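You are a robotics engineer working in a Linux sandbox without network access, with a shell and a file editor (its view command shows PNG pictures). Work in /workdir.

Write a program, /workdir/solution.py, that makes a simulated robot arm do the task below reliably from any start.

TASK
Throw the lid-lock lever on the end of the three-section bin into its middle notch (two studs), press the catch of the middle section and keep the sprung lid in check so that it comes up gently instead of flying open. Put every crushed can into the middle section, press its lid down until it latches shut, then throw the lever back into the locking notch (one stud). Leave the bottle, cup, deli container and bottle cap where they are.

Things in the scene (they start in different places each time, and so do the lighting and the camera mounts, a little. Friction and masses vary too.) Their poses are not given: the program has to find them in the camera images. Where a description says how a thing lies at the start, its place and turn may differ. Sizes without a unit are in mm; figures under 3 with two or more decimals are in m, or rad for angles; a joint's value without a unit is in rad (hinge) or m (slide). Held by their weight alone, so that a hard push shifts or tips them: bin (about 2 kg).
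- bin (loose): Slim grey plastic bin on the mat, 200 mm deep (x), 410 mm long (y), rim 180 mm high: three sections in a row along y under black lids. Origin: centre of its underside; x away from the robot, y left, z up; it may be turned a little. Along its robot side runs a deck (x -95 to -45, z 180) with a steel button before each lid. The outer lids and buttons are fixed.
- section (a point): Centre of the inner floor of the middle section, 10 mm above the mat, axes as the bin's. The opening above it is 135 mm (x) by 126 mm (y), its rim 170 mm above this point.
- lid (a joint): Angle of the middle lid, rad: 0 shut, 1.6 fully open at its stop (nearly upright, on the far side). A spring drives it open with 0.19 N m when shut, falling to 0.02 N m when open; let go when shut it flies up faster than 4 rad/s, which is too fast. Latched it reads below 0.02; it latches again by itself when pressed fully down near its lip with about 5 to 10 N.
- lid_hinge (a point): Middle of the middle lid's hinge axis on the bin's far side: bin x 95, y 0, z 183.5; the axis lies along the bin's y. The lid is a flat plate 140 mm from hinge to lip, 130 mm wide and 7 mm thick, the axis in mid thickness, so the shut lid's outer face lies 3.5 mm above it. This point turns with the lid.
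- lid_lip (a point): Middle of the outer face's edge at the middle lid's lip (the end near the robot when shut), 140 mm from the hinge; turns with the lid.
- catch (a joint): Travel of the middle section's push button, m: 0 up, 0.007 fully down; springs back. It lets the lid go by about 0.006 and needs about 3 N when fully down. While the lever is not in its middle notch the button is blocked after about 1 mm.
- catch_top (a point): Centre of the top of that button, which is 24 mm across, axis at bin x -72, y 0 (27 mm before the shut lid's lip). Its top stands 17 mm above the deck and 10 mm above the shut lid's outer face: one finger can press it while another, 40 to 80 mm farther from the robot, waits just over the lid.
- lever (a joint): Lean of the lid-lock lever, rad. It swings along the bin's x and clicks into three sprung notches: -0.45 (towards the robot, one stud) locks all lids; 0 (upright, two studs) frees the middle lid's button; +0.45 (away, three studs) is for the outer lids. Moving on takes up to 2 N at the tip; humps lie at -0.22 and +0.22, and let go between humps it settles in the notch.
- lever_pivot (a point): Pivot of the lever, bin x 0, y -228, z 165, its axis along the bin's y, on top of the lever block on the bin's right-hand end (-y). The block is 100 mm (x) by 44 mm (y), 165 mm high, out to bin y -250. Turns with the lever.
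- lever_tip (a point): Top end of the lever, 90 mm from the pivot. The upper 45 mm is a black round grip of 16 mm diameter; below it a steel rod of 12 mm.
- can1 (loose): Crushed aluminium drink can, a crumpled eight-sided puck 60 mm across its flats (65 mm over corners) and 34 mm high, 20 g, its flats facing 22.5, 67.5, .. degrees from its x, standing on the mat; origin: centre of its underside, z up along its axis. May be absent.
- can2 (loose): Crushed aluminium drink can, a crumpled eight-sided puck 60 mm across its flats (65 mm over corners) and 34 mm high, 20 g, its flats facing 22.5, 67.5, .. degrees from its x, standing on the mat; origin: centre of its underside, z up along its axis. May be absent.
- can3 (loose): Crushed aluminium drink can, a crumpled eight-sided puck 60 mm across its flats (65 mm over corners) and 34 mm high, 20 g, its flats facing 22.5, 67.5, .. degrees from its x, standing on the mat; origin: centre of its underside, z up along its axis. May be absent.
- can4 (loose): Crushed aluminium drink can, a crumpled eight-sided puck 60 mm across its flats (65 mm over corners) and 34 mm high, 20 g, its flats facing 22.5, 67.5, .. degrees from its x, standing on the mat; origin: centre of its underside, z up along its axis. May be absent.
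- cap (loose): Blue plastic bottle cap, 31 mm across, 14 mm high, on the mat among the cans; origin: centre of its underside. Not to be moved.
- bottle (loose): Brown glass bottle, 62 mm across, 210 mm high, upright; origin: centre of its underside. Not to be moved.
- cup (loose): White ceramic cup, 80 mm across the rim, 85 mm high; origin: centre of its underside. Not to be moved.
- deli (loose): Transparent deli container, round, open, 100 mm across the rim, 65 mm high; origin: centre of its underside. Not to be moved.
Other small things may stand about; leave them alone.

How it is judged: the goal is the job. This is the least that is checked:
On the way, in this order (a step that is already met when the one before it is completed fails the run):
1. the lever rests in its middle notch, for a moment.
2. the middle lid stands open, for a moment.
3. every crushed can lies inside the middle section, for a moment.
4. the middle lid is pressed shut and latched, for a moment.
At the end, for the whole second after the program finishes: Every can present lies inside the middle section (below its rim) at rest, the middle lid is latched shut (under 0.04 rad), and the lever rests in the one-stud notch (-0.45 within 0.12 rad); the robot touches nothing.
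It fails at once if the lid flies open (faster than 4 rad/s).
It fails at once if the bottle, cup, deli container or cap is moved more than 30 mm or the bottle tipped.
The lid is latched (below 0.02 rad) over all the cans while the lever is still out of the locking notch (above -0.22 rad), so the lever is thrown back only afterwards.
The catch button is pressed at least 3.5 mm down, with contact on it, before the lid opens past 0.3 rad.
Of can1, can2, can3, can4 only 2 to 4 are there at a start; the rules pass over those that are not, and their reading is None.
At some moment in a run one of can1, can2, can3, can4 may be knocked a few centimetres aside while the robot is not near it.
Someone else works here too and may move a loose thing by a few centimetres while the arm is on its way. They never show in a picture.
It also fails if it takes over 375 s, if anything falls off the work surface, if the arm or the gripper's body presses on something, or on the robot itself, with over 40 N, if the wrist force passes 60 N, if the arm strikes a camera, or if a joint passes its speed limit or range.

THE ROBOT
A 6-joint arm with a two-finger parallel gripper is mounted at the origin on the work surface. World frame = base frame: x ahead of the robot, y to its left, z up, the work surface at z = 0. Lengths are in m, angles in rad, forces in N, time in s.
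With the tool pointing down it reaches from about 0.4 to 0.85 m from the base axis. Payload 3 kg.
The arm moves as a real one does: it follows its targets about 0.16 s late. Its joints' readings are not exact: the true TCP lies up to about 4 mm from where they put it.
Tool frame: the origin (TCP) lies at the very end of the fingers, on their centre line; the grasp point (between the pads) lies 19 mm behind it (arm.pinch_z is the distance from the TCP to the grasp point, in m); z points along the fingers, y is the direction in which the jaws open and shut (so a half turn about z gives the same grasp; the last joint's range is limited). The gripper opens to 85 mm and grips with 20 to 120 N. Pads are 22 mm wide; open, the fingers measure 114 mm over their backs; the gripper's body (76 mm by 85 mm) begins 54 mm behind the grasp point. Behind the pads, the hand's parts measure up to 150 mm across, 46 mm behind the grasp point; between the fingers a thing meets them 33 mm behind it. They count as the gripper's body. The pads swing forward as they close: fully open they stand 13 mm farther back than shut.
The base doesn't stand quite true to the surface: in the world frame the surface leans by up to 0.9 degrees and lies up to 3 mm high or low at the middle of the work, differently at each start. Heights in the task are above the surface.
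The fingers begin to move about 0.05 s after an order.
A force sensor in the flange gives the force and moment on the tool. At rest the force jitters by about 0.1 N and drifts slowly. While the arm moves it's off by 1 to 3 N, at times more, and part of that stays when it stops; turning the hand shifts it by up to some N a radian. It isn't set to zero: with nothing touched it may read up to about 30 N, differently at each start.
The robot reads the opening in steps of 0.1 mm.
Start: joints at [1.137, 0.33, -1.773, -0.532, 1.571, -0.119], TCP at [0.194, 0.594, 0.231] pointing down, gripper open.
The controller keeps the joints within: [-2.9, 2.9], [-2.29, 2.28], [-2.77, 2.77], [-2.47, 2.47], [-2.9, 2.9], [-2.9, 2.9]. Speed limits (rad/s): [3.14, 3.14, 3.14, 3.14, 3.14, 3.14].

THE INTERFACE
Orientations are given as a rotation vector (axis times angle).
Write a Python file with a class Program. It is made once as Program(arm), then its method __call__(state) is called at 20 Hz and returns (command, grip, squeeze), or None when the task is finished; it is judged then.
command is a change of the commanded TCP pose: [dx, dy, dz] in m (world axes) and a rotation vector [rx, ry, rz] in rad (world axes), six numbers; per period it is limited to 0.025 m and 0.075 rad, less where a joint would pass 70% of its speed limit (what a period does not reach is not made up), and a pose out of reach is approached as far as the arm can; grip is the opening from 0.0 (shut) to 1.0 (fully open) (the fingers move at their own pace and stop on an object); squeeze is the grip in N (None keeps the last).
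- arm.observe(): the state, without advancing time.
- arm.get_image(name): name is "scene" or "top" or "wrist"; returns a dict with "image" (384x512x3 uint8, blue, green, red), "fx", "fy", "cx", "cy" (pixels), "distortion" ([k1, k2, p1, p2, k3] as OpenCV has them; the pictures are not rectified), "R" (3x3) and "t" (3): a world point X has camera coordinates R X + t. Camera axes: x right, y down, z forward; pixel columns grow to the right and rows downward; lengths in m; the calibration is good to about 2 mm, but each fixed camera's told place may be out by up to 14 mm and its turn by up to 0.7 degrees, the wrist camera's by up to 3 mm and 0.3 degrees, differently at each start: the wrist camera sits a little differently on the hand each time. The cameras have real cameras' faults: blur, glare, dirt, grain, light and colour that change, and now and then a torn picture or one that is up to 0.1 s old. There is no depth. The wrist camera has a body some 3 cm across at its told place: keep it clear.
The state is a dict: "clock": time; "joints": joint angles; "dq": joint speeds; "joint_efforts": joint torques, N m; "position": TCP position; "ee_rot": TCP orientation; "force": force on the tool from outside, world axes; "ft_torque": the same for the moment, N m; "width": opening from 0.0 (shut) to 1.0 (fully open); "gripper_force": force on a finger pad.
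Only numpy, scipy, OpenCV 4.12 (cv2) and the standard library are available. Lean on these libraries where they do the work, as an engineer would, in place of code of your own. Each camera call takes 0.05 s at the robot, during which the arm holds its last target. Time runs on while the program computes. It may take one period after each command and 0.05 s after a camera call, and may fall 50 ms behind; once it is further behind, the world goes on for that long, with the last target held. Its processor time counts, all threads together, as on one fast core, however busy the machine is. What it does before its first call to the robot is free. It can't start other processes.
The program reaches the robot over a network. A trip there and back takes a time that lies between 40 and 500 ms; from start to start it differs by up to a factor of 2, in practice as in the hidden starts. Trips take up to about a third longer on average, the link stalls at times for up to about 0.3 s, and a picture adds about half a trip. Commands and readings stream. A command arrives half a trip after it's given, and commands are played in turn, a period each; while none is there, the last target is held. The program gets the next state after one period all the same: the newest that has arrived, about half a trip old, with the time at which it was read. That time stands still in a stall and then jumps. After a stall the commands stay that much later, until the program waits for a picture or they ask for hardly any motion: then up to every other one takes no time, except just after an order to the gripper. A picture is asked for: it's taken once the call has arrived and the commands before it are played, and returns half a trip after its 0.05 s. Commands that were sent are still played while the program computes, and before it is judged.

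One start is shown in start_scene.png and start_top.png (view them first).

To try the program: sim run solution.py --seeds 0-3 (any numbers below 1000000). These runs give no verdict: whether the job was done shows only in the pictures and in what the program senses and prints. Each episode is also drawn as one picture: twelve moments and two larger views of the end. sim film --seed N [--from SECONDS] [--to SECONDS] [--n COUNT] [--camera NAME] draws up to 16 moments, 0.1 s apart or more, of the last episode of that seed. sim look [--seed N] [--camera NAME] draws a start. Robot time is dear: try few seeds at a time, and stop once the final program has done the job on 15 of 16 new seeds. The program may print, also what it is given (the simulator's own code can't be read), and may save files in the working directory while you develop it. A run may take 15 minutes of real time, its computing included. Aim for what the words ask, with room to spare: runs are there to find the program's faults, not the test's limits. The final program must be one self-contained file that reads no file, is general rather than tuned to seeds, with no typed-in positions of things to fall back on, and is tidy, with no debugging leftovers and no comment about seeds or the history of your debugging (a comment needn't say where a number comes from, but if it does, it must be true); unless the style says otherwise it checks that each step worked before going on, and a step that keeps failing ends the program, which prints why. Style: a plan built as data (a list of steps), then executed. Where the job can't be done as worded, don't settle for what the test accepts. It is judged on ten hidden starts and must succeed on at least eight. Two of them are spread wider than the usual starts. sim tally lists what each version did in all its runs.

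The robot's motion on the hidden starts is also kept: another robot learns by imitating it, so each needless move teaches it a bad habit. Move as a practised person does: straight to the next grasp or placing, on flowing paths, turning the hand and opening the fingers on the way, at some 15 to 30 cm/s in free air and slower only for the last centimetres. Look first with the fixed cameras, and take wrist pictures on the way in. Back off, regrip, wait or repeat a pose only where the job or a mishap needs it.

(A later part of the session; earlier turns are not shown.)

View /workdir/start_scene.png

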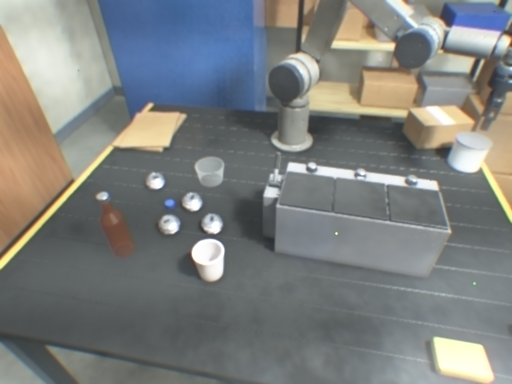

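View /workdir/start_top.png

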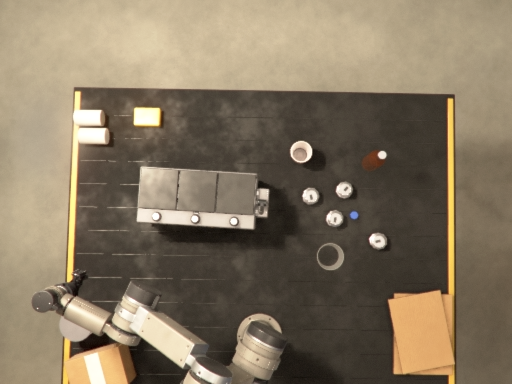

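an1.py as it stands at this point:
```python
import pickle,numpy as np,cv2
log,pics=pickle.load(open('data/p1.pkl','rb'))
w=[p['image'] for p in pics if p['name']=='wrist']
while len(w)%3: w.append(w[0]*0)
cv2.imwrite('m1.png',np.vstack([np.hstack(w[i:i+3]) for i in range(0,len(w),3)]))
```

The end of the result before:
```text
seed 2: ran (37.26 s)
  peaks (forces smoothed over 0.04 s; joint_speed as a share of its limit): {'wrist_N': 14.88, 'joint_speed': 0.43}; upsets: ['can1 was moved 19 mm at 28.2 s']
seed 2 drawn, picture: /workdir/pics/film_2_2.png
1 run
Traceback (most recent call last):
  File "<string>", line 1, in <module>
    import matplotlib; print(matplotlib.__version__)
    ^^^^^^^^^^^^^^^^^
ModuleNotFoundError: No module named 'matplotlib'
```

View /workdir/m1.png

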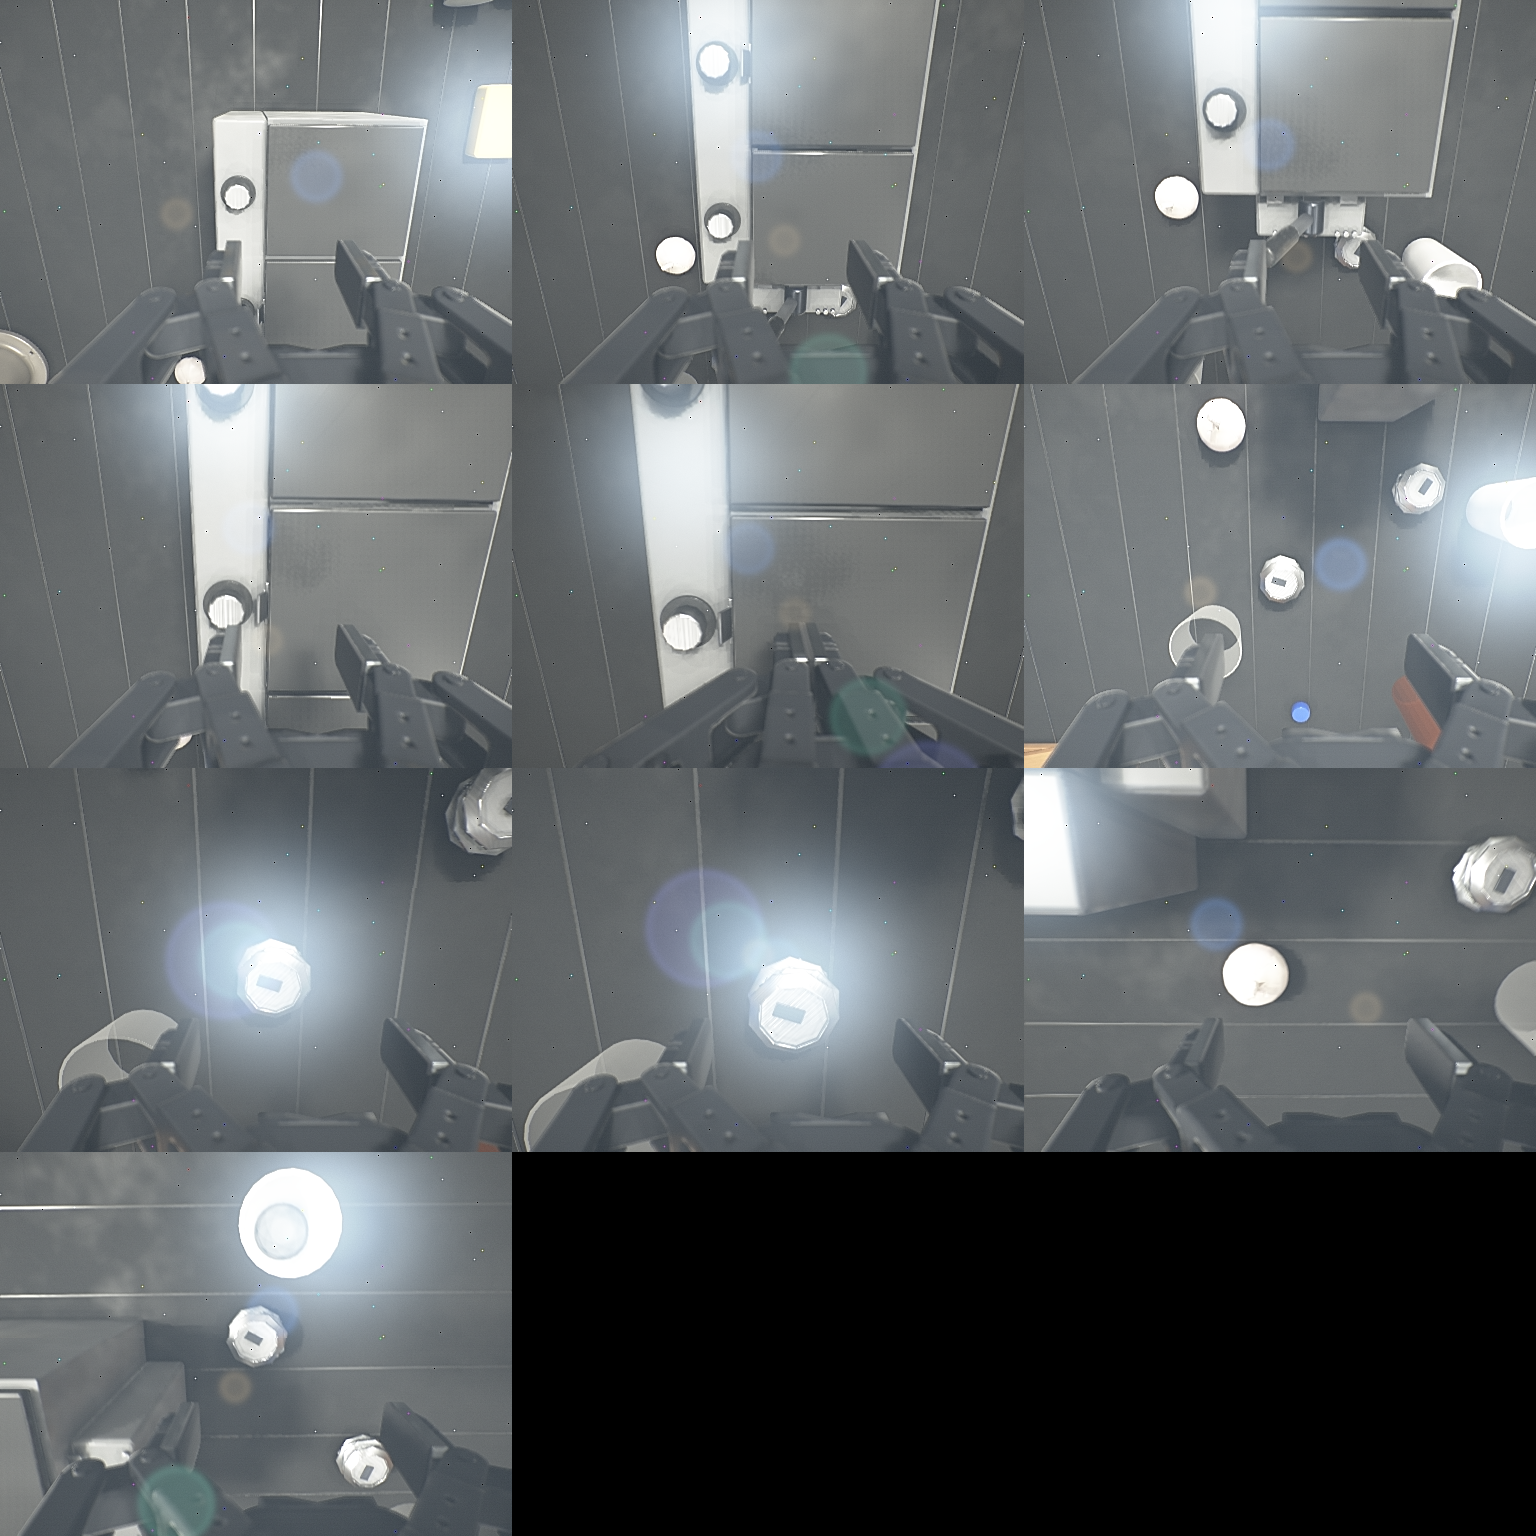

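```bash
cd /workdir; cat > an1.py <<'E'
import pickle,numpy as np,cv2
np.set_printoptions(precision=2,suppress=True,linewidth=200)
log,pics=pickle.load(open('data/p1.pkl','rb'))
for i,(s,q,g) in enumerate(log):
    if i%6==0 or (s['position'][2]<.195 and s['position'][1]>.2): print(i,round(s['clock'],2),q[:3]*1000,s['position']*1000,s['force'],s['ft_torque'],round(s['width'],3))
for p in pics: print(p['name'],p['st']['clock'],(p['st']['position']-p['q'][:3])*1000)
w=[p['image'] for p in pics if p['name']=='wrist']
Z=lambda a,f=3:cv2.resize(a,None,fx=f,fy=f,interpolation=cv2.INTER_CUBIC)
cv2.imwrite('m1.png',np.vstack([np.hstack([Z(w[2][70:300,150:410]),Z(w[3][100:330,150:410])]),np.hstack([Z(w[7][170:285,220:350],6),Z(w[9][130:245,190:320],6)])]))
E
python3 an1.py
```

View /workdir/m1.png

View /workdir/pics/film_2_2.png

```text
0 0.0 [193.41 594.07 230.73] [193.41 594.07 230.73] [ -0.33  -2.85 -11.78] [ 0.1   0.16 -0.04] 1.001
6 1.05 [197.32 591.6  232.  ] [193.63 594.57 231.3 ] [ -0.1   -3.1  -11.77] [ 0.09  0.15 -0.05] 1.001
12 1.36 [225.3  573.89 241.05] [193.69 594.62 231.85] [ -0.35  -3.37 -12.18] [ 0.1   0.15 -0.06] 0.871
18 1.65 [272.9  543.76 256.47] [206.77 587.62 237.83] [ -0.85  -2.76 -11.72] [ 0.11  0.18 -0.05] 0.55
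24 1.95 [331.4  506.73 275.41] [244.5  563.46 249.06] [ -1.65  -2.54 -12.32] [ 0.08  0.19 -0.05] 0.55
30 2.23 [392.08 468.31 295.06] [292.44 529.51 260.6 ] [ -1.08  -1.79 -12.95] [ 0.08  0.19 -0.04] 0.55
36 2.55 [446.22 434.04 312.59] [355.5  489.57 280.61] [ -1.2   -2.9  -11.37] [ 0.08  0.16 -0.05] 0.55
42 2.85 [485.1  409.43 325.18] [413.96 452.58 302.58] [ -0.96  -2.16 -12.21] [ 0.05  0.16 -0.06] 0.55
48 3.13 [500. 400. 330.] [458.07 424.4  319.6 ] [  0.06  -2.54 -11.27] [ 0.03  0.16 -0.05] 0.55
54 3.91 [500.25 396.81 329.75] [500.06 400.04 330.57] [ -0.41  -2.57 -11.42] [ 0.04  0.15 -0.02] 0.55
60 4.21 [503.51 356.15 326.49] [500.22 399.99 330.56] [ -0.52  -2.31 -11.14] [ 0.05  0.18 -0.04] 0.55
66 4.48 [509.   287.48 321.  ] [501.27 386.99 326.61] [ -0.77  -1.62 -12.07] [ 0.08  0.18 -0.01] 0.55
72 4.81 [514.81 214.81 315.19] [506.08 330.34 323.9 ] [  0.58  -1.28 -12.28] [ 0.05  0.2  -0.03] 0.55
78 5.09 [519.03 162.15 310.97] [511.66 262.35 318.65] [  0.21  -3.19 -13.24] [ 0.03  0.19 -0.05] 0.55
84 5.42 [520. 150. 310.] [517.26 190.09 312.94] [ -1.03  -1.78 -11.74] [ 0.02  0.18 -0.03] 0.55
90 6.13 [520.   124.07 304.81] [520.07 150.31 310.53] [ -0.31  -2.19 -11.57] [ 0.04  0.17 -0.03] 0.55
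96 6.44 [520.    57.41 291.48] [520.08 147.44 309.99] [ -0.22  -1.49 -11.34] [ 0.08  0.18 -0.02] 0.55
102 6.73 [520.  50. 290.] [520.41 100.78 300.66] [  1.17  -2.21 -12.41] [ 0.05  0.2  -0.05] 0.55
108 8.36 [517.3   78.39 283.24] [520.12  50.28 290.59] [ -0.79  -2.12 -11.73] [ 0.03  0.18 -0.05] 0.55
114 8.67 [511.15 142.91 267.88] [519.79  53.82 289.98] [  0.28  -3.22 -11.73] [-0.02  0.17 -0.04] 0.55
120 8.97 [504.52 212.59 251.29] [515.78  99.55 281.12] [ -0.37  -3.3  -12.09] [ 0.02  0.17 -0.04] 0.55
126 9.25 [500.34 256.46 240.84] [509.4  164.21 265.02] [  0.49  -2.08 -11.87] [ 0.04  0.18 -0.04] 0.55
132 9.57 [500. 260. 240.] [499.99 229.83 245.17] [  0.38  -2.83 -12.15] [ 0.06  0.17 -0.04] 0.55
138 11.2 [519.44 260.   223.8 ] [500.1  260.24 240.56] [ -0.05  -2.99 -12.12] [ 0.04  0.17 -0.04] 0.55
144 11.5 [530. 260. 215.] [505.96 262.36 235.12] [ -0.62  -3.03 -11.74] [ 0.03  0.19 -0.04] 0.131
150 12.27 [530. 260. 215.] [530.08 260.32 215.62] [  0.1   -2.74 -11.7 ] [ 0.05  0.19 -0.05] 0.0
156 12.57 [530. 260. 215.] [530.12 260.23 215.57] [  0.15  -2.79 -11.94] [ 0.04  0.18 -0.04] 0.0
162 12.86 [530.  260.  213.8] [530.1  260.25 215.58] [  0.03  -2.83 -11.89] [ 0.03  0.19 -0.05] 0.0
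168 13.17 [530.  260.  212.6] [530.45 260.36 215.68] [ -0.    -2.65 -11.15] [ 0.04  0.16 -0.05] 0.0
174 13.47 [530.  260.  211.4] [531.1  260.59 215.13] [ -0.66  -2.83 -11.66] [ 0.03  0.17 -0.05] 0.0
180 13.77 [530.  260.  210.2] [531.79 260.82 214.84] [  0.59  -2.37 -11.18] [ 0.05  0.16 -0.03] 0.0
186 14.07 [530. 260. 209.] [530.44 260.34 211.91] [  0.04  -2.61 -11.94] [ 0.04  0.18 -0.04] 0.0
192 14.35 [530.  260.  207.8] [530.17 260.27 210.47] [ -0.09  -2.48 -11.78] [ 0.04  0.18 -0.03] 0.0
198 14.67 [530.  260.  206.6] [530.14 260.26 209.16] [  0.42  -2.02 -11.38] [ 0.03  0.17 -0.03] 0.0
204 14.97 [530.  260.  205.4] [530.08 260.25 207.9 ] [ -0.14  -2.43 -11.64] [ 0.03  0.18 -0.03] 0.0
210 15.28 [530.  260.  204.2] [530.06 260.21 206.63] [ -0.44  -2.47 -11.77] [ 0.03  0.19 -0.04] 0.0
216 15.57 [530. 260. 203.] [530.08 260.24 205.5 ] [ -0.36  -1.9  -10.97] [ 0.05  0.17 -0.05] 0.0
222 15.87 [530.  260.  201.8] [530.1  260.24 204.33] [ -0.48  -1.85 -11.31] [ 0.04  0.15 -0.03] 0.0
228 16.16 [530.  260.  200.6] [530.1  260.25 203.15] [ -0.48  -2.29 -11.2 ] [ 0.03  0.16 -0.05] 0.0
234 16.46 [530.  260.  199.4] [530.1  260.26 201.97] [ -0.09  -2.34 -11.76] [ 0.05  0.18 -0.04] 0.0
240 16.77 [530.  260.  198.2] [530.08 260.25 200.7 ] [ -0.11  -2.82 -11.66] [ 0.03  0.19 -0.05] 0.0
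246 17.07 [530. 260. 197.] [530.11 260.24 199.51] [ -0.11  -2.55 -12.09] [ 0.05  0.18 -0.02] 0.0
252 17.36 [530.  260.  195.8] [530.12 260.26 198.66] [ -0.46  -2.5  -11.6 ] [ 0.05  0.18 -0.04] 0.0
258 17.67 [530.  260.  194.6] [530.12 260.24 197.39] [ -0.18  -2.81 -12.06] [ 0.05  0.18 -0.04] 0.0
264 17.97 [530.  260.  193.4] [530.07 260.25 196.17] [ -0.06  -2.74 -11.78] [ 0.05  0.18 -0.04] 0.0
270 18.27 [530.  260.  192.2] [530.11 260.23 194.99] [ -0.11  -2.26 -11.15] [ 0.03  0.16 -0.03] 0.0
271 18.32 [530. 260. 192.] [530.1  260.25 194.81] [  0.21  -2.26 -11.3 ] [ 0.05  0.17 -0.01] 0.0
272 18.35 [530.  260.  191.8] [530.07 260.24 194.64] [  0.14  -2.41 -11.23] [ 0.05  0.17 -0.02] 0.0
273 18.42 [530.  260.  191.6] [530.08 260.25 194.38] [ -0.34  -2.45 -11.35] [ 0.02  0.17 -0.04] 0.0
274 18.47 [530.  260.  191.4] [530.09 260.23 194.16] [ -0.29  -2.18 -10.87] [ 0.06  0.18 -0.04] 0.0
275 18.52 [530.  260.  191.2] [530.09 260.23 193.97] [ -0.25  -2.03 -11.54] [ 0.03  0.17 -0.03] 0.0
276 18.57 [530. 260. 191.] [530.1  260.24 193.77] [ -0.23  -2.1  -11.64] [ 0.04  0.17 -0.04] 0.0
277 18.62 [530.  260.  190.8] [530.1  260.23 193.61] [ -0.49  -2.32 -11.58] [ 0.01  0.18 -0.03] 0.0
278 18.67 [530.  260.  190.6] [530.08 260.25 193.37] [  0.03  -2.43 -11.5 ] [ 0.03  0.18 -0.03] 0.0
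279 18.72 [530.  260.  190.4] [530.09 260.24 193.17] [ -0.12  -2.43 -11.59] [ 0.05  0.17 -0.04] 0.0
280 18.75 [530.  260.  190.2] [530.09 260.24 193.06] [ -0.18  -2.48 -11.62] [ 0.04  0.18 -0.04] 0.0
281 18.82 [530. 260. 190.] [530.09 260.26 192.8 ] [ -0.    -2.18 -11.46] [ 0.04  0.18 -0.04] 0.0
282 18.87 [530.  260.  189.8] [530.08 260.25 192.58] [  0.02  -2.18 -11.41] [ 0.04  0.19 -0.03] 0.0
283 18.91 [530.  260.  189.6] [530.08 260.26 192.41] [ -0.08  -2.25 -11.7 ] [ 0.04  0.17 -0.04] 0.0
284 18.96 [530.  260.  189.4] [530.09 260.22 192.22] [ -0.14  -1.92 -11.45] [ 0.03  0.17 -0.03] 0.0
285 18.97 [530.  260.  189.2] [530.11 260.23 192.19] [ -0.13  -1.86 -11.63] [ 0.04  0.16 -0.02] 0.0
286 18.97 [530. 260. 189.] [530.11 260.23 192.19] [ -0.13  -1.86 -11.63] [ 0.04  0.16 -0.02] 0.0
287 18.97 [530.  260.  188.8] [530.11 260.23 192.19] [ -0.13  -1.86 -11.63] [ 0.04  0.16 -0.02] 0.0
288 19.17 [530.  260.  188.6] [530.09 260.25 191.38] [ -0.47  -2.16 -11.56] [ 0.05  0.17 -0.02] 0.0
289 19.22 [530.  260.  188.4] [530.09 260.24 191.19] [ -0.3   -2.27 -11.76] [ 0.04  0.18 -0.03] 0.0
290 19.27 [530.  260.  188.2] [530.09 260.22 190.98] [ -0.29  -2.33 -11.55] [ 0.03  0.17 -0.04] 0.0
291 19.32 [530. 260. 188.] [530.09 260.23 190.8 ] [ -0.01  -2.15 -11.45] [ 0.04  0.18 -0.04] 0.0
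292 19.34 [530.  260.  187.8] [530.09 260.22 190.74] [ -0.06  -2.39 -11.6 ] [ 0.04  0.19 -0.04] 0.0
293 19.41 [530.  260.  187.6] [530.09 260.25 190.57] [ -0.17  -2.38 -11.88] [ 0.04  0.18 -0.03] 0.0
294 19.48 [530.  260.  187.4] [530.09 260.25 190.32] [  0.07  -2.26 -11.76] [ 0.04  0.18 -0.03] 0.0
295 19.52 [530.  260.  187.2] [530.11 260.24 190.2 ] [  0.06  -2.33 -11.76] [ 0.04  0.18 -0.04] 0.0
296 19.57 [530. 260. 187.] [530.08 260.24 189.95] [ -0.35  -2.18 -11.91] [ 0.02  0.17 -0.02] 0.0
297 19.61 [530.  260.  186.8] [530.11 260.26 189.87] [ -0.43  -2.41 -11.66] [ 0.05  0.17 -0.03] 0.0
298 19.66 [530.  260.  186.6] [530.13 260.26 189.7 ] [ -1.24  -2.51 -10.12] [ 0.    0.36 -0.03] 0.0
299 19.73 [530.  260.  186.4] [530.13 260.26 189.45] [ -1.52  -2.92 -10.09] [ 0.01  0.4  -0.05] 0.0
300 19.77 [530.  260.  186.2] [530.1  260.29 189.26] [ -1.08  -2.52 -10.03] [ 0.02  0.39 -0.03] 0.0
301 19.81 [530. 260. 186.] [530.13 260.27 189.11] [ -1.46  -2.43 -10.03] [ 0.03  0.42 -0.04] 0.0
302 19.86 [530.  260.  185.8] [530.13 260.25 188.9 ] [-1.8  -2.78 -9.86] [ 0.04  0.45 -0.05] -0.0
303 19.92 [530.  260.  185.6] [530.15 260.28 188.73] [-1.88 -2.54 -9.46] [ 0.05  0.49 -0.02] -0.0
304 19.96 [530.  260.  185.4] [530.14 260.28 188.53] [-1.76 -2.3  -9.27] [ 0.01  0.53 -0.03] -0.0
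305 20.0 [530.  260.  185.2] [530.17 260.27 188.4 ] [-1.98 -2.6  -9.1 ] [ 0.01  0.55 -0.02] -0.0
306 20.07 [530. 260. 185.] [530.15 260.26 188.1 ] [-2.29 -2.68 -8.46] [ 0.01  0.58 -0.04] -0.0
307 20.09 [530.  260.  184.8] [530.17 260.27 188.02] [-2.6  -2.73 -8.4 ] [ 0.02  0.62 -0.04] -0.0
308 20.17 [530.  260.  184.6] [530.17 260.27 187.73] [-2.97 -2.97 -7.92] [ 0.02  0.68 -0.04] -0.0
309 20.21 [530.  260.  184.4] [530.17 260.29 187.56] [-3.1  -2.67 -7.75] [ 0.01  0.68 -0.03] -0.0
310 20.26 [530.  260.  184.2] [530.16 260.27 187.36] [-3.13 -2.85 -7.25] [ 0.01  0.7  -0.04] -0.0
311 20.3 [530. 260. 184.] [530.18 260.27 187.2 ] [-3.37 -2.89 -7.06] [-0.    0.74 -0.03] -0.0
312 20.37 [530.  260.  183.8] [530.16 260.31 186.93] [-3.63 -2.89 -6.82] [ 0.01  0.77 -0.03] -0.0
313 20.42 [530.  260.  183.6] [530.19 260.29 186.77] [-3.78 -3.03 -6.34] [ 0.01  0.81 -0.03] -0.0
314 20.47 [530.  260.  183.4] [530.19 260.3  186.6 ] [-3.81 -2.85 -6.06] [-0.01  0.84 -0.02] -0.0
315 20.52 [530.  260.  183.2] [530.21 260.31 186.45] [-4.16 -3.2  -5.77] [-0.01  0.88 -0.02] -0.0
316 20.57 [530.  260.  183.2] [530.2  260.32 186.21] [-4.23 -3.11 -5.61] [-0.03  0.94 -0.05] -0.0
317 20.62 [530.  260.  183.2] [530.23 260.31 186.09] [-4.36 -3.02 -5.22] [-0.04  0.97 -0.03] -0.0
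318 20.68 [530.  260.  183.2] [530.24 260.33 185.85] [-4.69 -2.97 -4.79] [-0.04  1.04 -0.03] -0.0
319 20.73 [530.  260.  183.2] [530.26 260.31 185.69] [-4.72 -3.12 -4.56] [-0.04  1.08 -0.03] -0.0
320 20.75 [530.  260.  183.2] [530.28 260.33 185.64] [-5.13 -3.11 -4.29] [-0.05  1.09 -0.04] -0.0
321 20.81 [530.  260.  183.2] [530.27 260.34 185.4 ] [-5.46 -3.37 -3.96] [-0.05  1.15 -0.03] -0.0
322 20.88 [530.  260.  183.2] [530.26 260.34 185.13] [-5.54 -3.43 -3.52] [-0.09  1.19 -0.03] -0.0
323 20.92 [530.  260.  183.2] [530.29 260.36 185.03] [-5.69 -3.36 -3.13] [-0.1   1.23 -0.05] -0.0
324 20.96 [530.  260.  183.2] [530.3  260.32 184.86] [-5.8  -3.54 -2.87] [-0.1   1.27 -0.03] -0.0
325 21.02 [530.  260.  183.2] [530.3  260.35 184.61] [-6.05 -2.94 -2.49] [-0.1   1.3  -0.04] -0.0
326 21.07 [530.  260.  183.2] [530.33 260.36 184.52] [-6.3  -2.98 -2.37] [-0.09  1.33 -0.03] -0.0
327 21.12 [530.  260.  183.2] [530.33 260.35 184.42] [-6.4  -3.14 -2.19] [-0.12  1.35 -0.03] -0.0
328 21.17 [530.  260.  183.2] [530.32 260.36 184.34] [-6.49 -3.28 -2.01] [-0.12  1.39 -0.04] -0.0
329 21.2 [530.  260.  183.2] [530.31 260.35 184.3 ] [-6.67 -3.27 -2.19] [-0.11  1.36 -0.03] -0.0
330 21.27 [530.  260.  183.2] [530.34 260.34 184.29] [-6.62 -3.12 -2.12] [-0.13  1.37 -0.03] -0.0
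331 21.31 [530.  260.  183.4] [530.33 260.34 184.27] [-6.63 -3.22 -2.09] [-0.13  1.39 -0.02] -0.0
332 21.37 [530.  260.  183.6] [530.35 260.35 184.32] [-6.74 -3.23 -2.26] [-0.13  1.38 -0.03] -0.0
333 21.42 [530.  260.  183.8] [530.34 260.34 184.27] [-6.39 -3.07 -2.14] [-0.13  1.38 -0.04] -0.0
334 21.47 [530. 260. 184.] [530.35 260.34 184.29] [-6.68 -3.18 -2.18] [-0.11  1.38 -0.04] -0.0
335 21.51 [530.  260.  184.2] [530.34 260.35 184.3 ] [-6.65 -3.17 -2.21] [-0.14  1.4  -0.03] -0.0
336 21.54 [530.  260.  184.4] [530.32 260.4  184.31] [-6.41 -3.02 -2.1 ] [-0.13  1.39 -0.04] -0.0
337 21.62 [530.  260.  184.6] [530.32 260.35 184.26] [-6.55 -3.06 -2.05] [-0.13  1.39 -0.03] -0.0
338 21.65 [530.  260.  184.8] [530.35 260.37 184.3 ] [-6.76 -3.32 -2.09] [-0.13  1.38 -0.02] -0.0
339 21.73 [530. 260. 185.] [530.35 260.35 184.29] [-6.45 -3.14 -2.28] [-0.13  1.38 -0.03] -0.0
340 21.77 [530.  260.  185.2] [530.35 260.36 184.33] [-6.54 -3.26 -2.11] [-0.14  1.39 -0.03] -0.0
341 21.82 [530.  260.  185.4] [530.32 260.36 184.26] [-6.51 -3.06 -2.06] [-0.15  1.41 -0.03] -0.0
342 21.87 [530.  260.  185.6] [530.34 260.35 184.29] [-6.57 -3.22 -2.13] [-0.15  1.39 -0.03] -0.0
343 21.91 [530.  260.  185.8] [530.34 260.37 184.29] [-6.64 -3.27 -2.28] [-0.13  1.38 -0.04] -0.0
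344 21.97 [530. 260. 186.] [530.34 260.36 184.31] [-6.79 -3.24 -2.03] [-0.12  1.39 -0.03] -0.0
345 22.01 [530.  260.  186.2] [530.33 260.35 184.28] [-6.5  -3.29 -2.07] [-0.13  1.38 -0.03] -0.0
346 22.07 [530.  260.  186.4] [530.32 260.39 184.28] [-6.52 -3.35 -2.  ] [-0.13  1.37 -0.03] -0.0
347 22.12 [530.  260.  186.6] [530.36 260.34 184.29] [-6.58 -3.16 -2.05] [-0.14  1.39 -0.03] -0.0
348 22.17 [530.  260.  186.8] [530.34 260.35 184.29] [-6.61 -3.36 -2.17] [-0.12  1.38 -0.03] -0.0
349 22.22 [530. 260. 187.] [530.32 260.32 184.25] [-6.39 -3.18 -2.09] [-0.14  1.37 -0.01] -0.0
350 22.26 [530.  260.  187.2] [530.35 260.33 184.3 ] [-6.61 -3.31 -2.07] [-0.12  1.39 -0.04] -0.0
351 22.3 [530.  260.  187.4] [530.31 260.35 184.27] [-6.41 -3.14 -2.02] [-0.14  1.37 -0.04] -0.0
352 22.36 [530.  260.  187.6] [530.34 260.35 184.3 ] [-6.64 -3.32 -2.08] [-0.13  1.37 -0.05] -0.0
353 22.41 [530.  260.  187.8] [530.32 260.37 184.3 ] [-6.61 -3.45 -2.09] [-0.13  1.38 -0.03] -0.0
354 22.46 [530. 260. 188.] [530.34 260.36 184.31] [-6.64 -3.33 -1.96] [-0.12  1.39 -0.04] -0.0
355 22.52 [530.  260.  188.2] [530.33 260.37 184.3 ] [-6.42 -3.33 -2.07] [-0.12  1.4  -0.03] -0.0
356 22.55 [530.  260.  188.4] [530.33 260.34 184.28] [-6.4  -3.37 -1.99] [-0.13  1.37 -0.03] -0.0
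357 22.61 [530.  260.  188.6] [530.15 260.28 184.09] [-1.29 -2.15 -1.71] [ 0.19  0.3  -0.04] -0.0
358 22.67 [530.  260.  188.8] [530.07 260.26 184.02] [ 0.24 -1.49 -1.57] [ 0.27 -0.01 -0.04] -0.0
359 22.72 [530. 260. 189.] [529.99 260.2  183.89] [ 2.26 -0.91 -1.3 ] [ 0.36 -0.35 -0.04] 0.0
360 22.77 [530.  260.  189.2] [529.91 260.19 183.85] [ 3.72 -0.83 -0.83] [ 0.48 -0.69 -0.04] 0.0
361 22.82 [530.   260.   190.96] [529.87 260.14 183.78] [ 5.66 -0.   -0.45] [ 0.57 -1.03 -0.04] 0.0
362 22.87 [530.   260.   195.89] [529.77 260.14 183.68] [ 7.43  0.49 -0.52] [ 0.67 -1.36 -0.04] 0.0
363 22.91 [530.   260.   203.46] [529.71 260.14 183.62] [ 8.56  0.86 -0.36] [ 0.76 -1.62 -0.04] 0.0
364 22.96 [530.   260.   213.15] [529.63 260.08 183.59] [ 7.84  0.87 -1.51] [ 0.72 -1.58 -0.03] 0.0
365 23.01 [530.   260.   224.42] [529.51 260.05 183.79] [ 6.51  0.2  -0.75] [ 0.6  -1.28 -0.04] 0.0
366 23.07 [530.   260.   236.75] [529.38 260.   183.97] [ 6.38  0.11 -0.55] [ 0.57 -1.16 -0.04] 0.0
367 23.12 [530.  260.  249.6] [529.27 259.97 184.02] [ 8.52  0.53 -0.9 ] [ 0.68 -1.63 -0.04] 0.0
368 23.17 [530.   260.   262.45] [529.11 259.88 184.11] [ 8.58  0.31 -1.28] [ 0.69 -1.62 -0.04] 0.0
369 23.2 [530.   260.   274.78] [528.87 259.81 184.28] [ 5.11 -0.43 -2.36] [ 0.49 -0.94 -0.03] 0.0
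370 23.27 [530.   260.   286.05] [528.59 259.7  186.45] [ 4.7  -0.89 -7.04] [ 0.38 -0.75 -0.05] 0.0
371 23.3 [530.   260.   295.74] [528.19 259.58 188.37] [  1.2   -1.88 -10.52] [ 0.13 -0.15 -0.06] 0.0
372 23.38 [530.   260.   303.31] [527.43 259.31 196.06] [ -0.35  -1.93 -12.71] [ 0.06  0.18 -0.04] 0.0
378 23.65 [528.55 252.55 309.82] [529.04 259.87 252.69] [  0.75  -2.61 -11.93] [ 0.05  0.17 -0.04] 0.0
384 23.97 [521.68 217.36 308.96] [529.27 259.59 300.52] [ -0.58  -2.85 -12.35] [ 0.06  0.17 -0.04] 0.185
390 24.24 [510.67 160.92 307.58] [528.81 244.72 311.79] [ -0.23  -2.21 -11.27] [ 0.06  0.17 -0.03] 0.666
396 24.56 [497.17  91.72 305.9 ] [517.84 199.05 308.6 ] [  0.6   -3.43 -11.14] [ 0.05  0.16 -0.04] 1.001
402 24.86 [482.83  18.28 304.1 ] [506.03 137.75 307.32] [  0.1   -2.41 -11.43] [ 0.05  0.18 -0.04] 1.001
408 25.17 [469.33 -50.92 302.42] [492.03  64.65 305.81] [  0.55  -1.96 -11.95] [ 0.03  0.18 -0.04] 1.001
414 25.47 [ 458.32 -107.36  301.04] [478.4   -7.81 304.62] [ -1.01  -2.4  -11.83] [ 0.03  0.17 -0.03] 1.001
420 25.77 [ 451.45 -142.55  300.18] [465.27 -72.81 302.75] [  0.54  -2.88 -11.58] [ 0.03  0.21 -0.04] 1.001
426 26.07 [ 450. -150.  300.] [ 454.52 -121.7   302.23] [ -0.53  -3.03 -11.53] [ 0.03  0.18 -0.03] 1.001
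432 27.23 [ 450.   -153.83  284.31] [ 450.12 -150.01  300.7 ] [ -0.18  -3.09 -11.92] [ 0.04  0.18 -0.05] 1.001
438 27.54 [ 450.   -169.01  222.24] [ 451.56 -151.11  301.13] [ -0.58  -2.45 -11.95] [ 0.06  0.19 -0.03] 1.001
444 27.84 [ 450.   -185.97  152.86] [ 452.84 -161.22  264.61] [ -1.65  -2.71 -11.67] [ 0.04  0.18 -0.03] 1.001
450 28.15 [ 450. -194.  120.] [ 453.5  -178.97  193.59] [ -0.53  -3.44 -12.01] [ 0.04  0.18 -0.04] 1.001
456 28.88 [ 450.  -194.   114.8] [ 450.7  -194.39  121.37] [  0.39  -2.43 -11.32] [ 0.04  0.17 -0.05] 1.001
462 29.18 [ 450.  -194.    75.2] [ 450.09 -194.01  120.53] [ -0.07  -2.89 -11.42] [ 0.04  0.17 -0.03] 1.001
468 29.48 [ 450. -194.   70.] [ 450.32 -194.18   98.28] [  0.72  -2.89 -11.28] [ 0.04  0.19 -0.06] 1.001
474 30.23 [ 450.   -194.     83.49] [ 450.2  -193.76   70.65] [ -0.41  -2.78 -11.72] [ 0.04  0.17 -0.05] 1.001
480 30.53 [ 450.   -194.    112.61] [ 449.95 -193.57   72.27] [ -0.18  -2.51 -12.62] [ 0.06  0.17 -0.03] 1.001
486 30.63 [ 450.  -194.   140.3] [ 449.02 -192.98   76.61] [ -0.54  -3.21 -12.19] [ 0.05  0.18 -0.04] 1.001
492 31.12 [ 449.59 -193.1   150.  ] [ 447.6  -192.13  104.42] [ -0.09  -3.65 -12.6 ] [ 0.11  0.15 -0.04] 1.001
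498 31.43 [ 433.39 -157.67  150.  ] [ 448.36 -192.57  129.34] [ -0.61  -4.28 -11.11] [ 0.14  0.14 -0.05] 1.001
504 31.73 [405.2  -96.05 150.  ] [ 448.36 -192.6   145.97] [ -0.58  -3.66 -11.53] [ 0.17  0.11 -0.04] 1.001
510 32.03 [381.02 -43.16 150.  ] [ 439.1  -175.37  150.43] [ -1.41  -3.93 -12.56] [ 0.17  0.09 -0.05] 1.001
516 32.33 [375. -30. 150.] [ 414.42 -119.1   150.74] [ -0.69  -2.63 -10.67] [ 0.2   0.04 -0.05] 1.001
522 33.18 [382.8  -42.48 160.4 ] [375.99 -30.85 151.21] [ -2.28  -4.13 -11.83] [ 0.22 -0.03 -0.02] 1.001
528 33.49 [412.5 -90.  200. ] [373.8  -29.49 149.79] [ -2.94  -3.14 -12.89] [ 0.25  0.04 -0.02] 1.001
534 33.78 [ 442.2  -137.52  239.6 ] [392.12 -55.75 172.65] [ -3.56  -3.34 -12.39] [ 0.22 -0.04 -0.03] 1.001
540 34.06 [ 453.85 -148.72  248.93] [ 421.41 -100.5   213.12] [ -1.09  -4.05 -10.5 ] [ 0.21 -0.03  0.  ] 1.001
546 34.38 [ 500.18 -133.27  236.06] [ 446.51 -140.81  247.62] [ -2.02  -3.94 -11.3 ] [ 0.18 -0.03  0.  ] 1.001
552 34.68 [ 568.89 -110.37  216.98] [ 464.87 -145.11  243.9 ] [ -2.71  -4.4  -12.47] [ 0.19 -0.03 -0.03] 1.001
558 34.98 [621.61 -92.8  202.33] [ 513.49 -130.35  231.04] [ -3.28  -2.78 -11.66] [ 0.2  -0.03 -0.02] 1.001
564 35.27 [630. -90. 200.] [ 578.11 -109.46  213.17] [ -1.78  -5.11 -11.98] [ 0.21 -0.06 -0.04] 1.001
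top 0.5 [-0.01  0.    0.01]
scene 0.9417 [0.25 0.45 0.48]
wrist 3.8667 [0.01 0.01 0.55]
wrist 6.0083 [0.07 0.33 0.5 ]
wrist 7.2583 [0.12 0.35 0.65]
top 7.6917 [0.11 0.29 0.6 ]
scene 8.1167 [0.1  0.28 0.58]
wrist 10.0917 [-0.16  0.01  0.4 ]
top 10.5083 [0.08 0.21 0.53]
scene 10.95 [0.11 0.23 0.57]
wrist 12.125 [-0.01  0.44  0.61]
wrist 26.6583 [-0.68  0.44 -0.29]
top 27.0833 [ 0.08 -0.    0.61]
wrist 28.8417 [ 0.83 -0.47  1.53]
wrist 29.9833 [ 0.08 -0.    0.78]
wrist 33.0333 [ 2.01 -2.72  1.94]
wrist 35.8417 [-0.7  -0.54  0.36]
```

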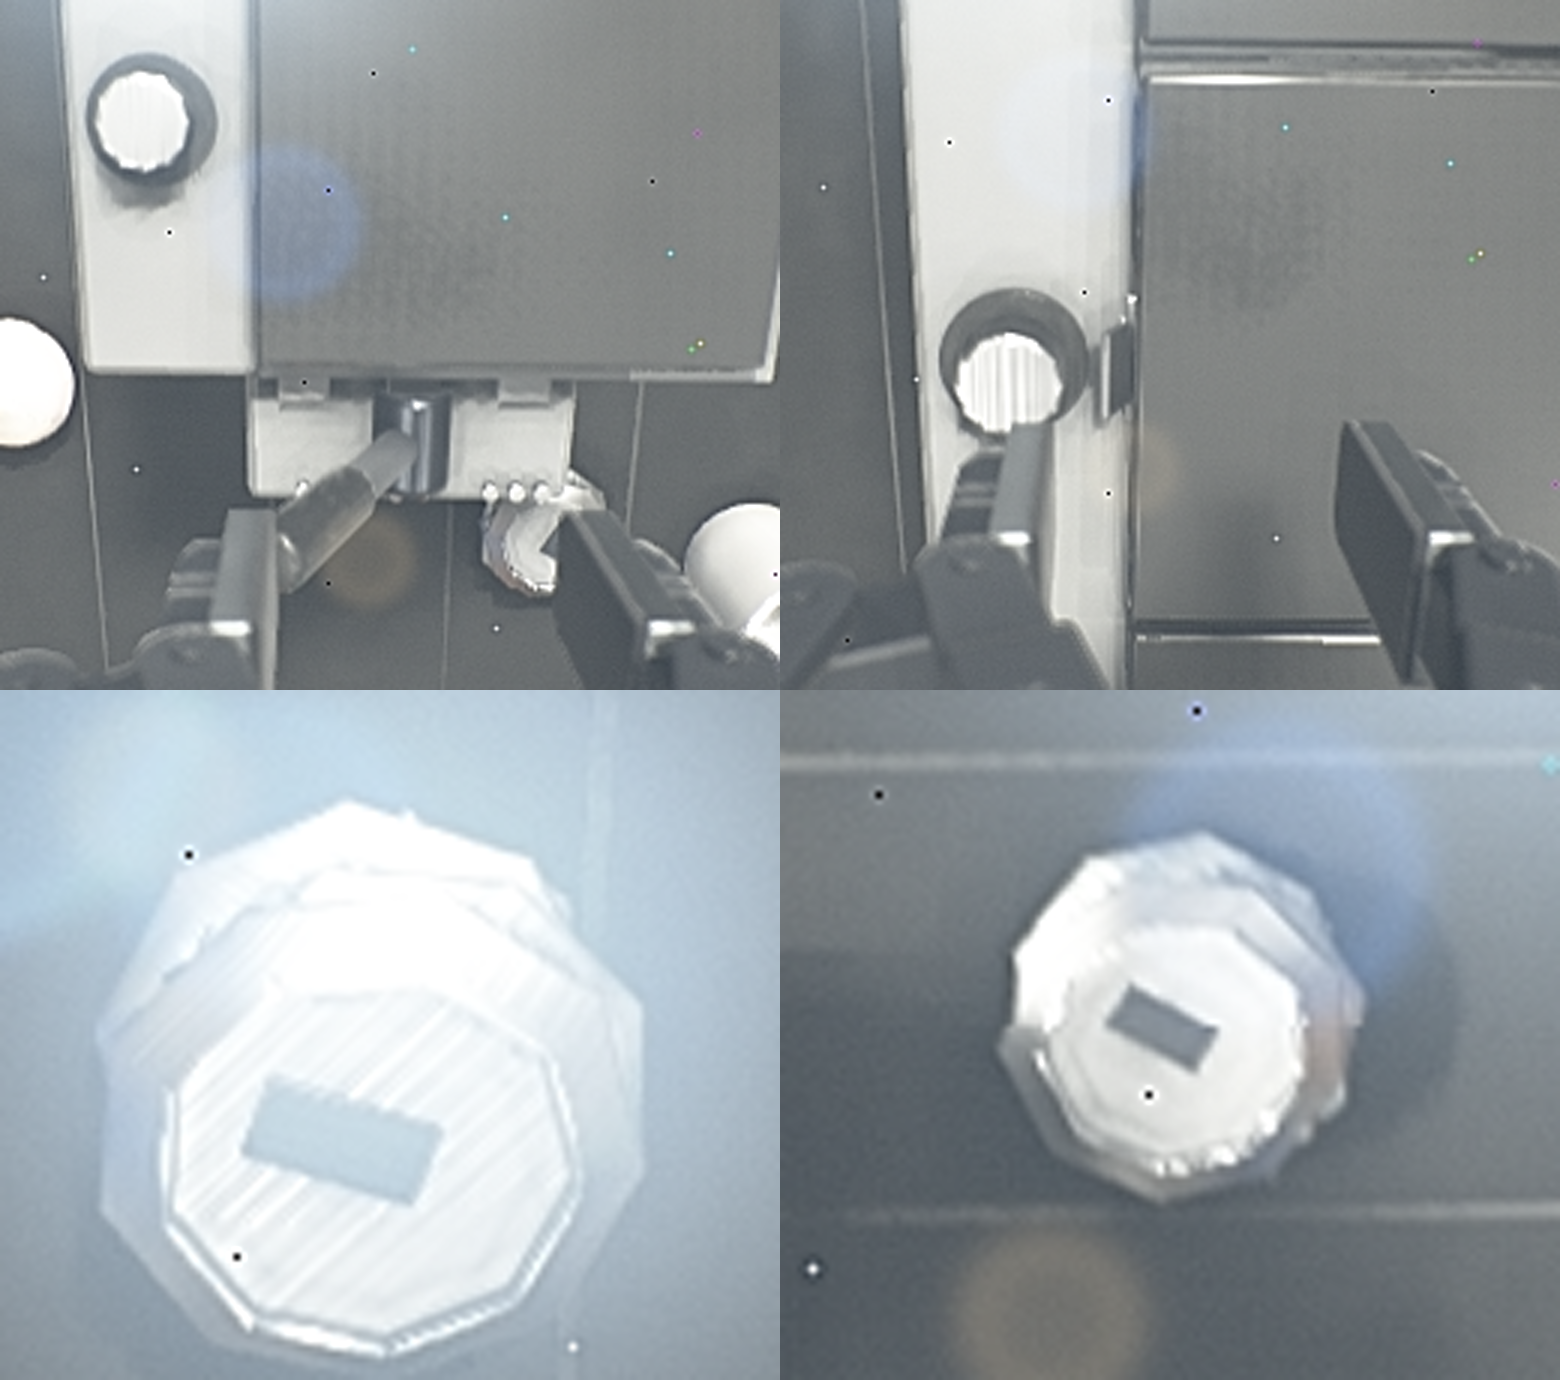

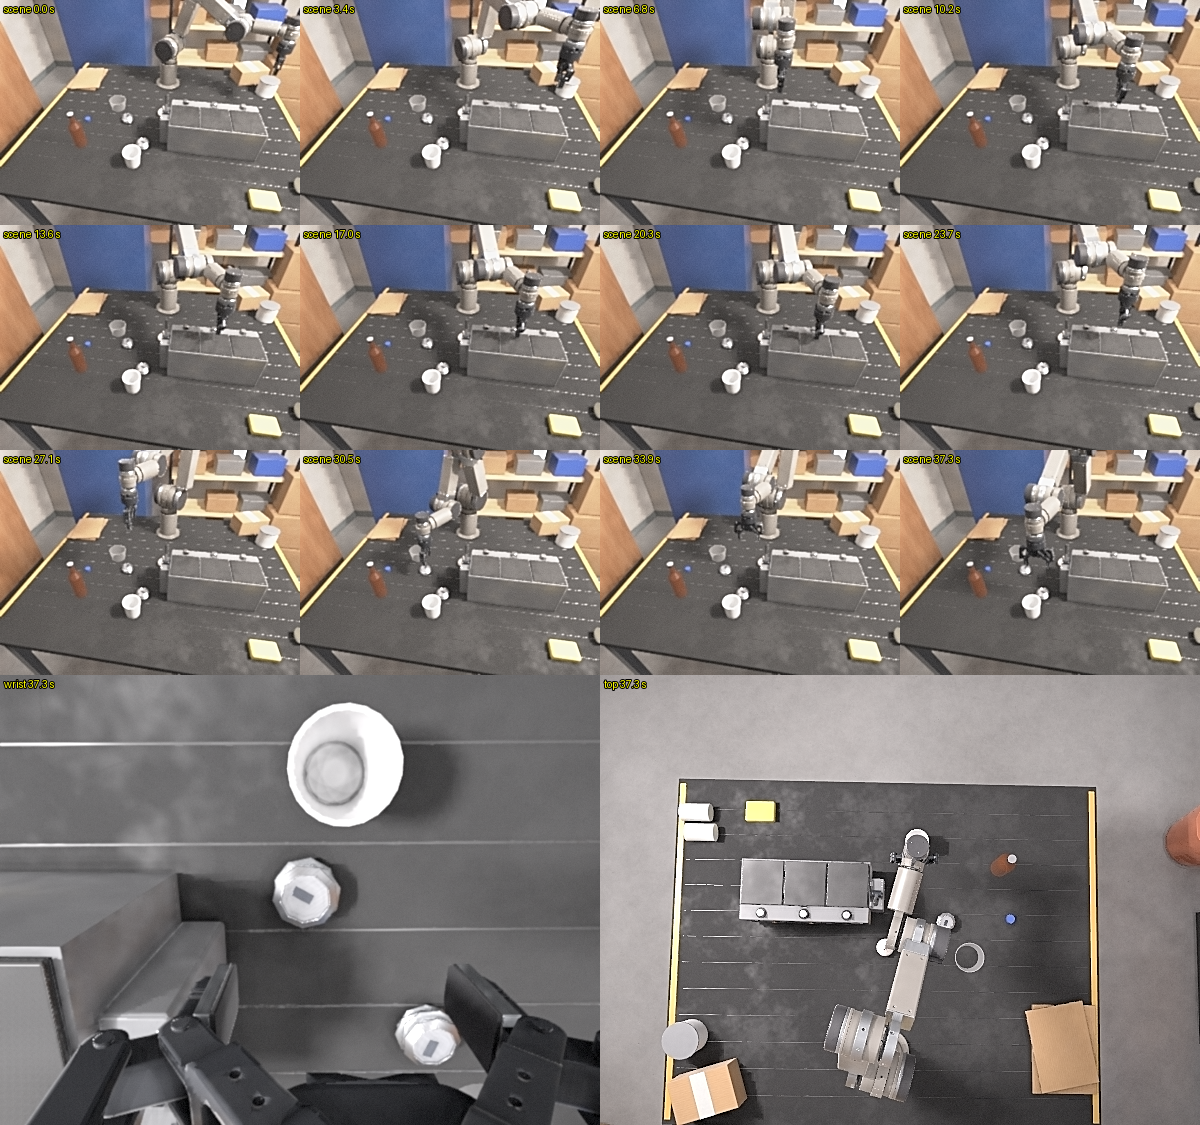

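```bash
cd /workdir; cat > an2.py <<'E'
import pickle,numpy as np,cv2
np.set_printoptions(precision=1,suppress=True,linewidth=200)
log,pics=pickle.load(open('data/p1.pkl','rb'))
def K(c): return np.array([[c['fx'],0,c['cx']],[0,c['fy'],c['cy']],[0,0,1]])
def proj(c,X):
    return cv2.projectPoints(X.reshape(-1,3),cv2.Rodrigues(c['R'])[0],c['t'],K(c),c['distortion'])[0].reshape(X.shape[:-1]+(2,))
def bp(c,uv,z):
    p=cv2.undistortPoints(np.array([[uv]],float),K(c),c['distortion'])[0,0]
    o=-c['R'].T@c['t'];r=c['R'].T@np.r_[p,1];return o+r*(z-o[2])/r[2]
w=[p for p in pics if p['name']=='wrist']
for i,uv in [(0,(237,197)),(1,(202,61)),(1,(208,225)),(2,(197,110)),(3,(226,227)),(4,(170,248))]: print(i,bp(w[i],uv,.197)*1000)
a=bp(w[0],(237,197),.197);b=bp(w[2],(197,110),.197);d=(a-b)[:2];yaw=np.arctan2(-d[0],d[1]);print(np.degrees(yaw),np.linalg.norm(d)*500)
ex=np.array([np.cos(yaw),np.sin(yaw),0]);ey=np.array([-ex[1],ex[0],0]);o=(a+b)/2+.072*ex;o[2]=0;print(o*1000)
out=[]
for i,(y0,y1) in [(2,(-.27,-.05)),(3,(-.07,.15))]:
    gx,gy=np.meshgrid(np.arange(-.11,.11,.0003),np.arange(y1,y0,-.0003)[:730])
    X=o+gx[...,None]*ex+gy[...,None]*ey+[0,0,.18]
    m=proj(w[i],X).astype('f4');im=cv2.remap(w[i]['image'],m,None,cv2.INTER_CUBIC)
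    for x in range(-100,101,10): u=int((x+110)/.3);cv2.line(im,(u,0),(u,10),(0,0,255));cv2.putText(im,str(x),(u-10,22),0,.3,(0,0,255))
    for y in range(int(y0*1000),int(y1*1000),10): v=int((y1*1000-y)/.3);cv2.line(im,(0,v),(10,v),(0,0,255));cv2.putText(im,str(y),(12,v+3),0,.3,(0,0,255))
    out.append(im); print('cam',(-w[i]['R'].T@w[i]['t']-o)@np.c_[ex,ey,[0,0,1]]*1000)
cv2.imwrite('m1.png',np.hstack(out))
for i,uv in [(5,(255,197)),(6,(270,216)),(7,(277,245)),(9,(348,320)),(5,(402,102)),(8,(481,112)),(9,(253,186))]: print(i,bp(w[i],uv,.034)*1000)
f=[p['image'] for p in pics if p['name']!='wrist']
cv2.imwrite('m2.png',np.vstack([np.hstack(f[2:5]),np.hstack([f[5],f[6],f[1]])]))
E
python3 an2.py
```

View /workdir/m1.png

View /workdir/m2.png

```text
0 [467.6 389.4 197. ]
1 [464.  254.8 197. ]
1 [463.3 120.8 197. ]
2 [462.2 119.7 197. ]
3 [465.1 255.7 197. ]
4 [465.  254.8 197. ]
-1.14831024672629 134.88328150722904
[536.9 253.1   0. ]
cam [ -30.8 -129.   433.2]
cam [-55.6  77.8 382.6]
5 [ 432.9 -198.8   34. ]
6 [ 448.3 -208.1   34. ]
7 [ 447.9 -207.    34. ]
9 [ 453.9 -186.5   34. ]
5 [617.2 -73.9  34. ]
8 [ 448.6 -206.3   34. ]
9 [617.5 -75.2  34. ]
```

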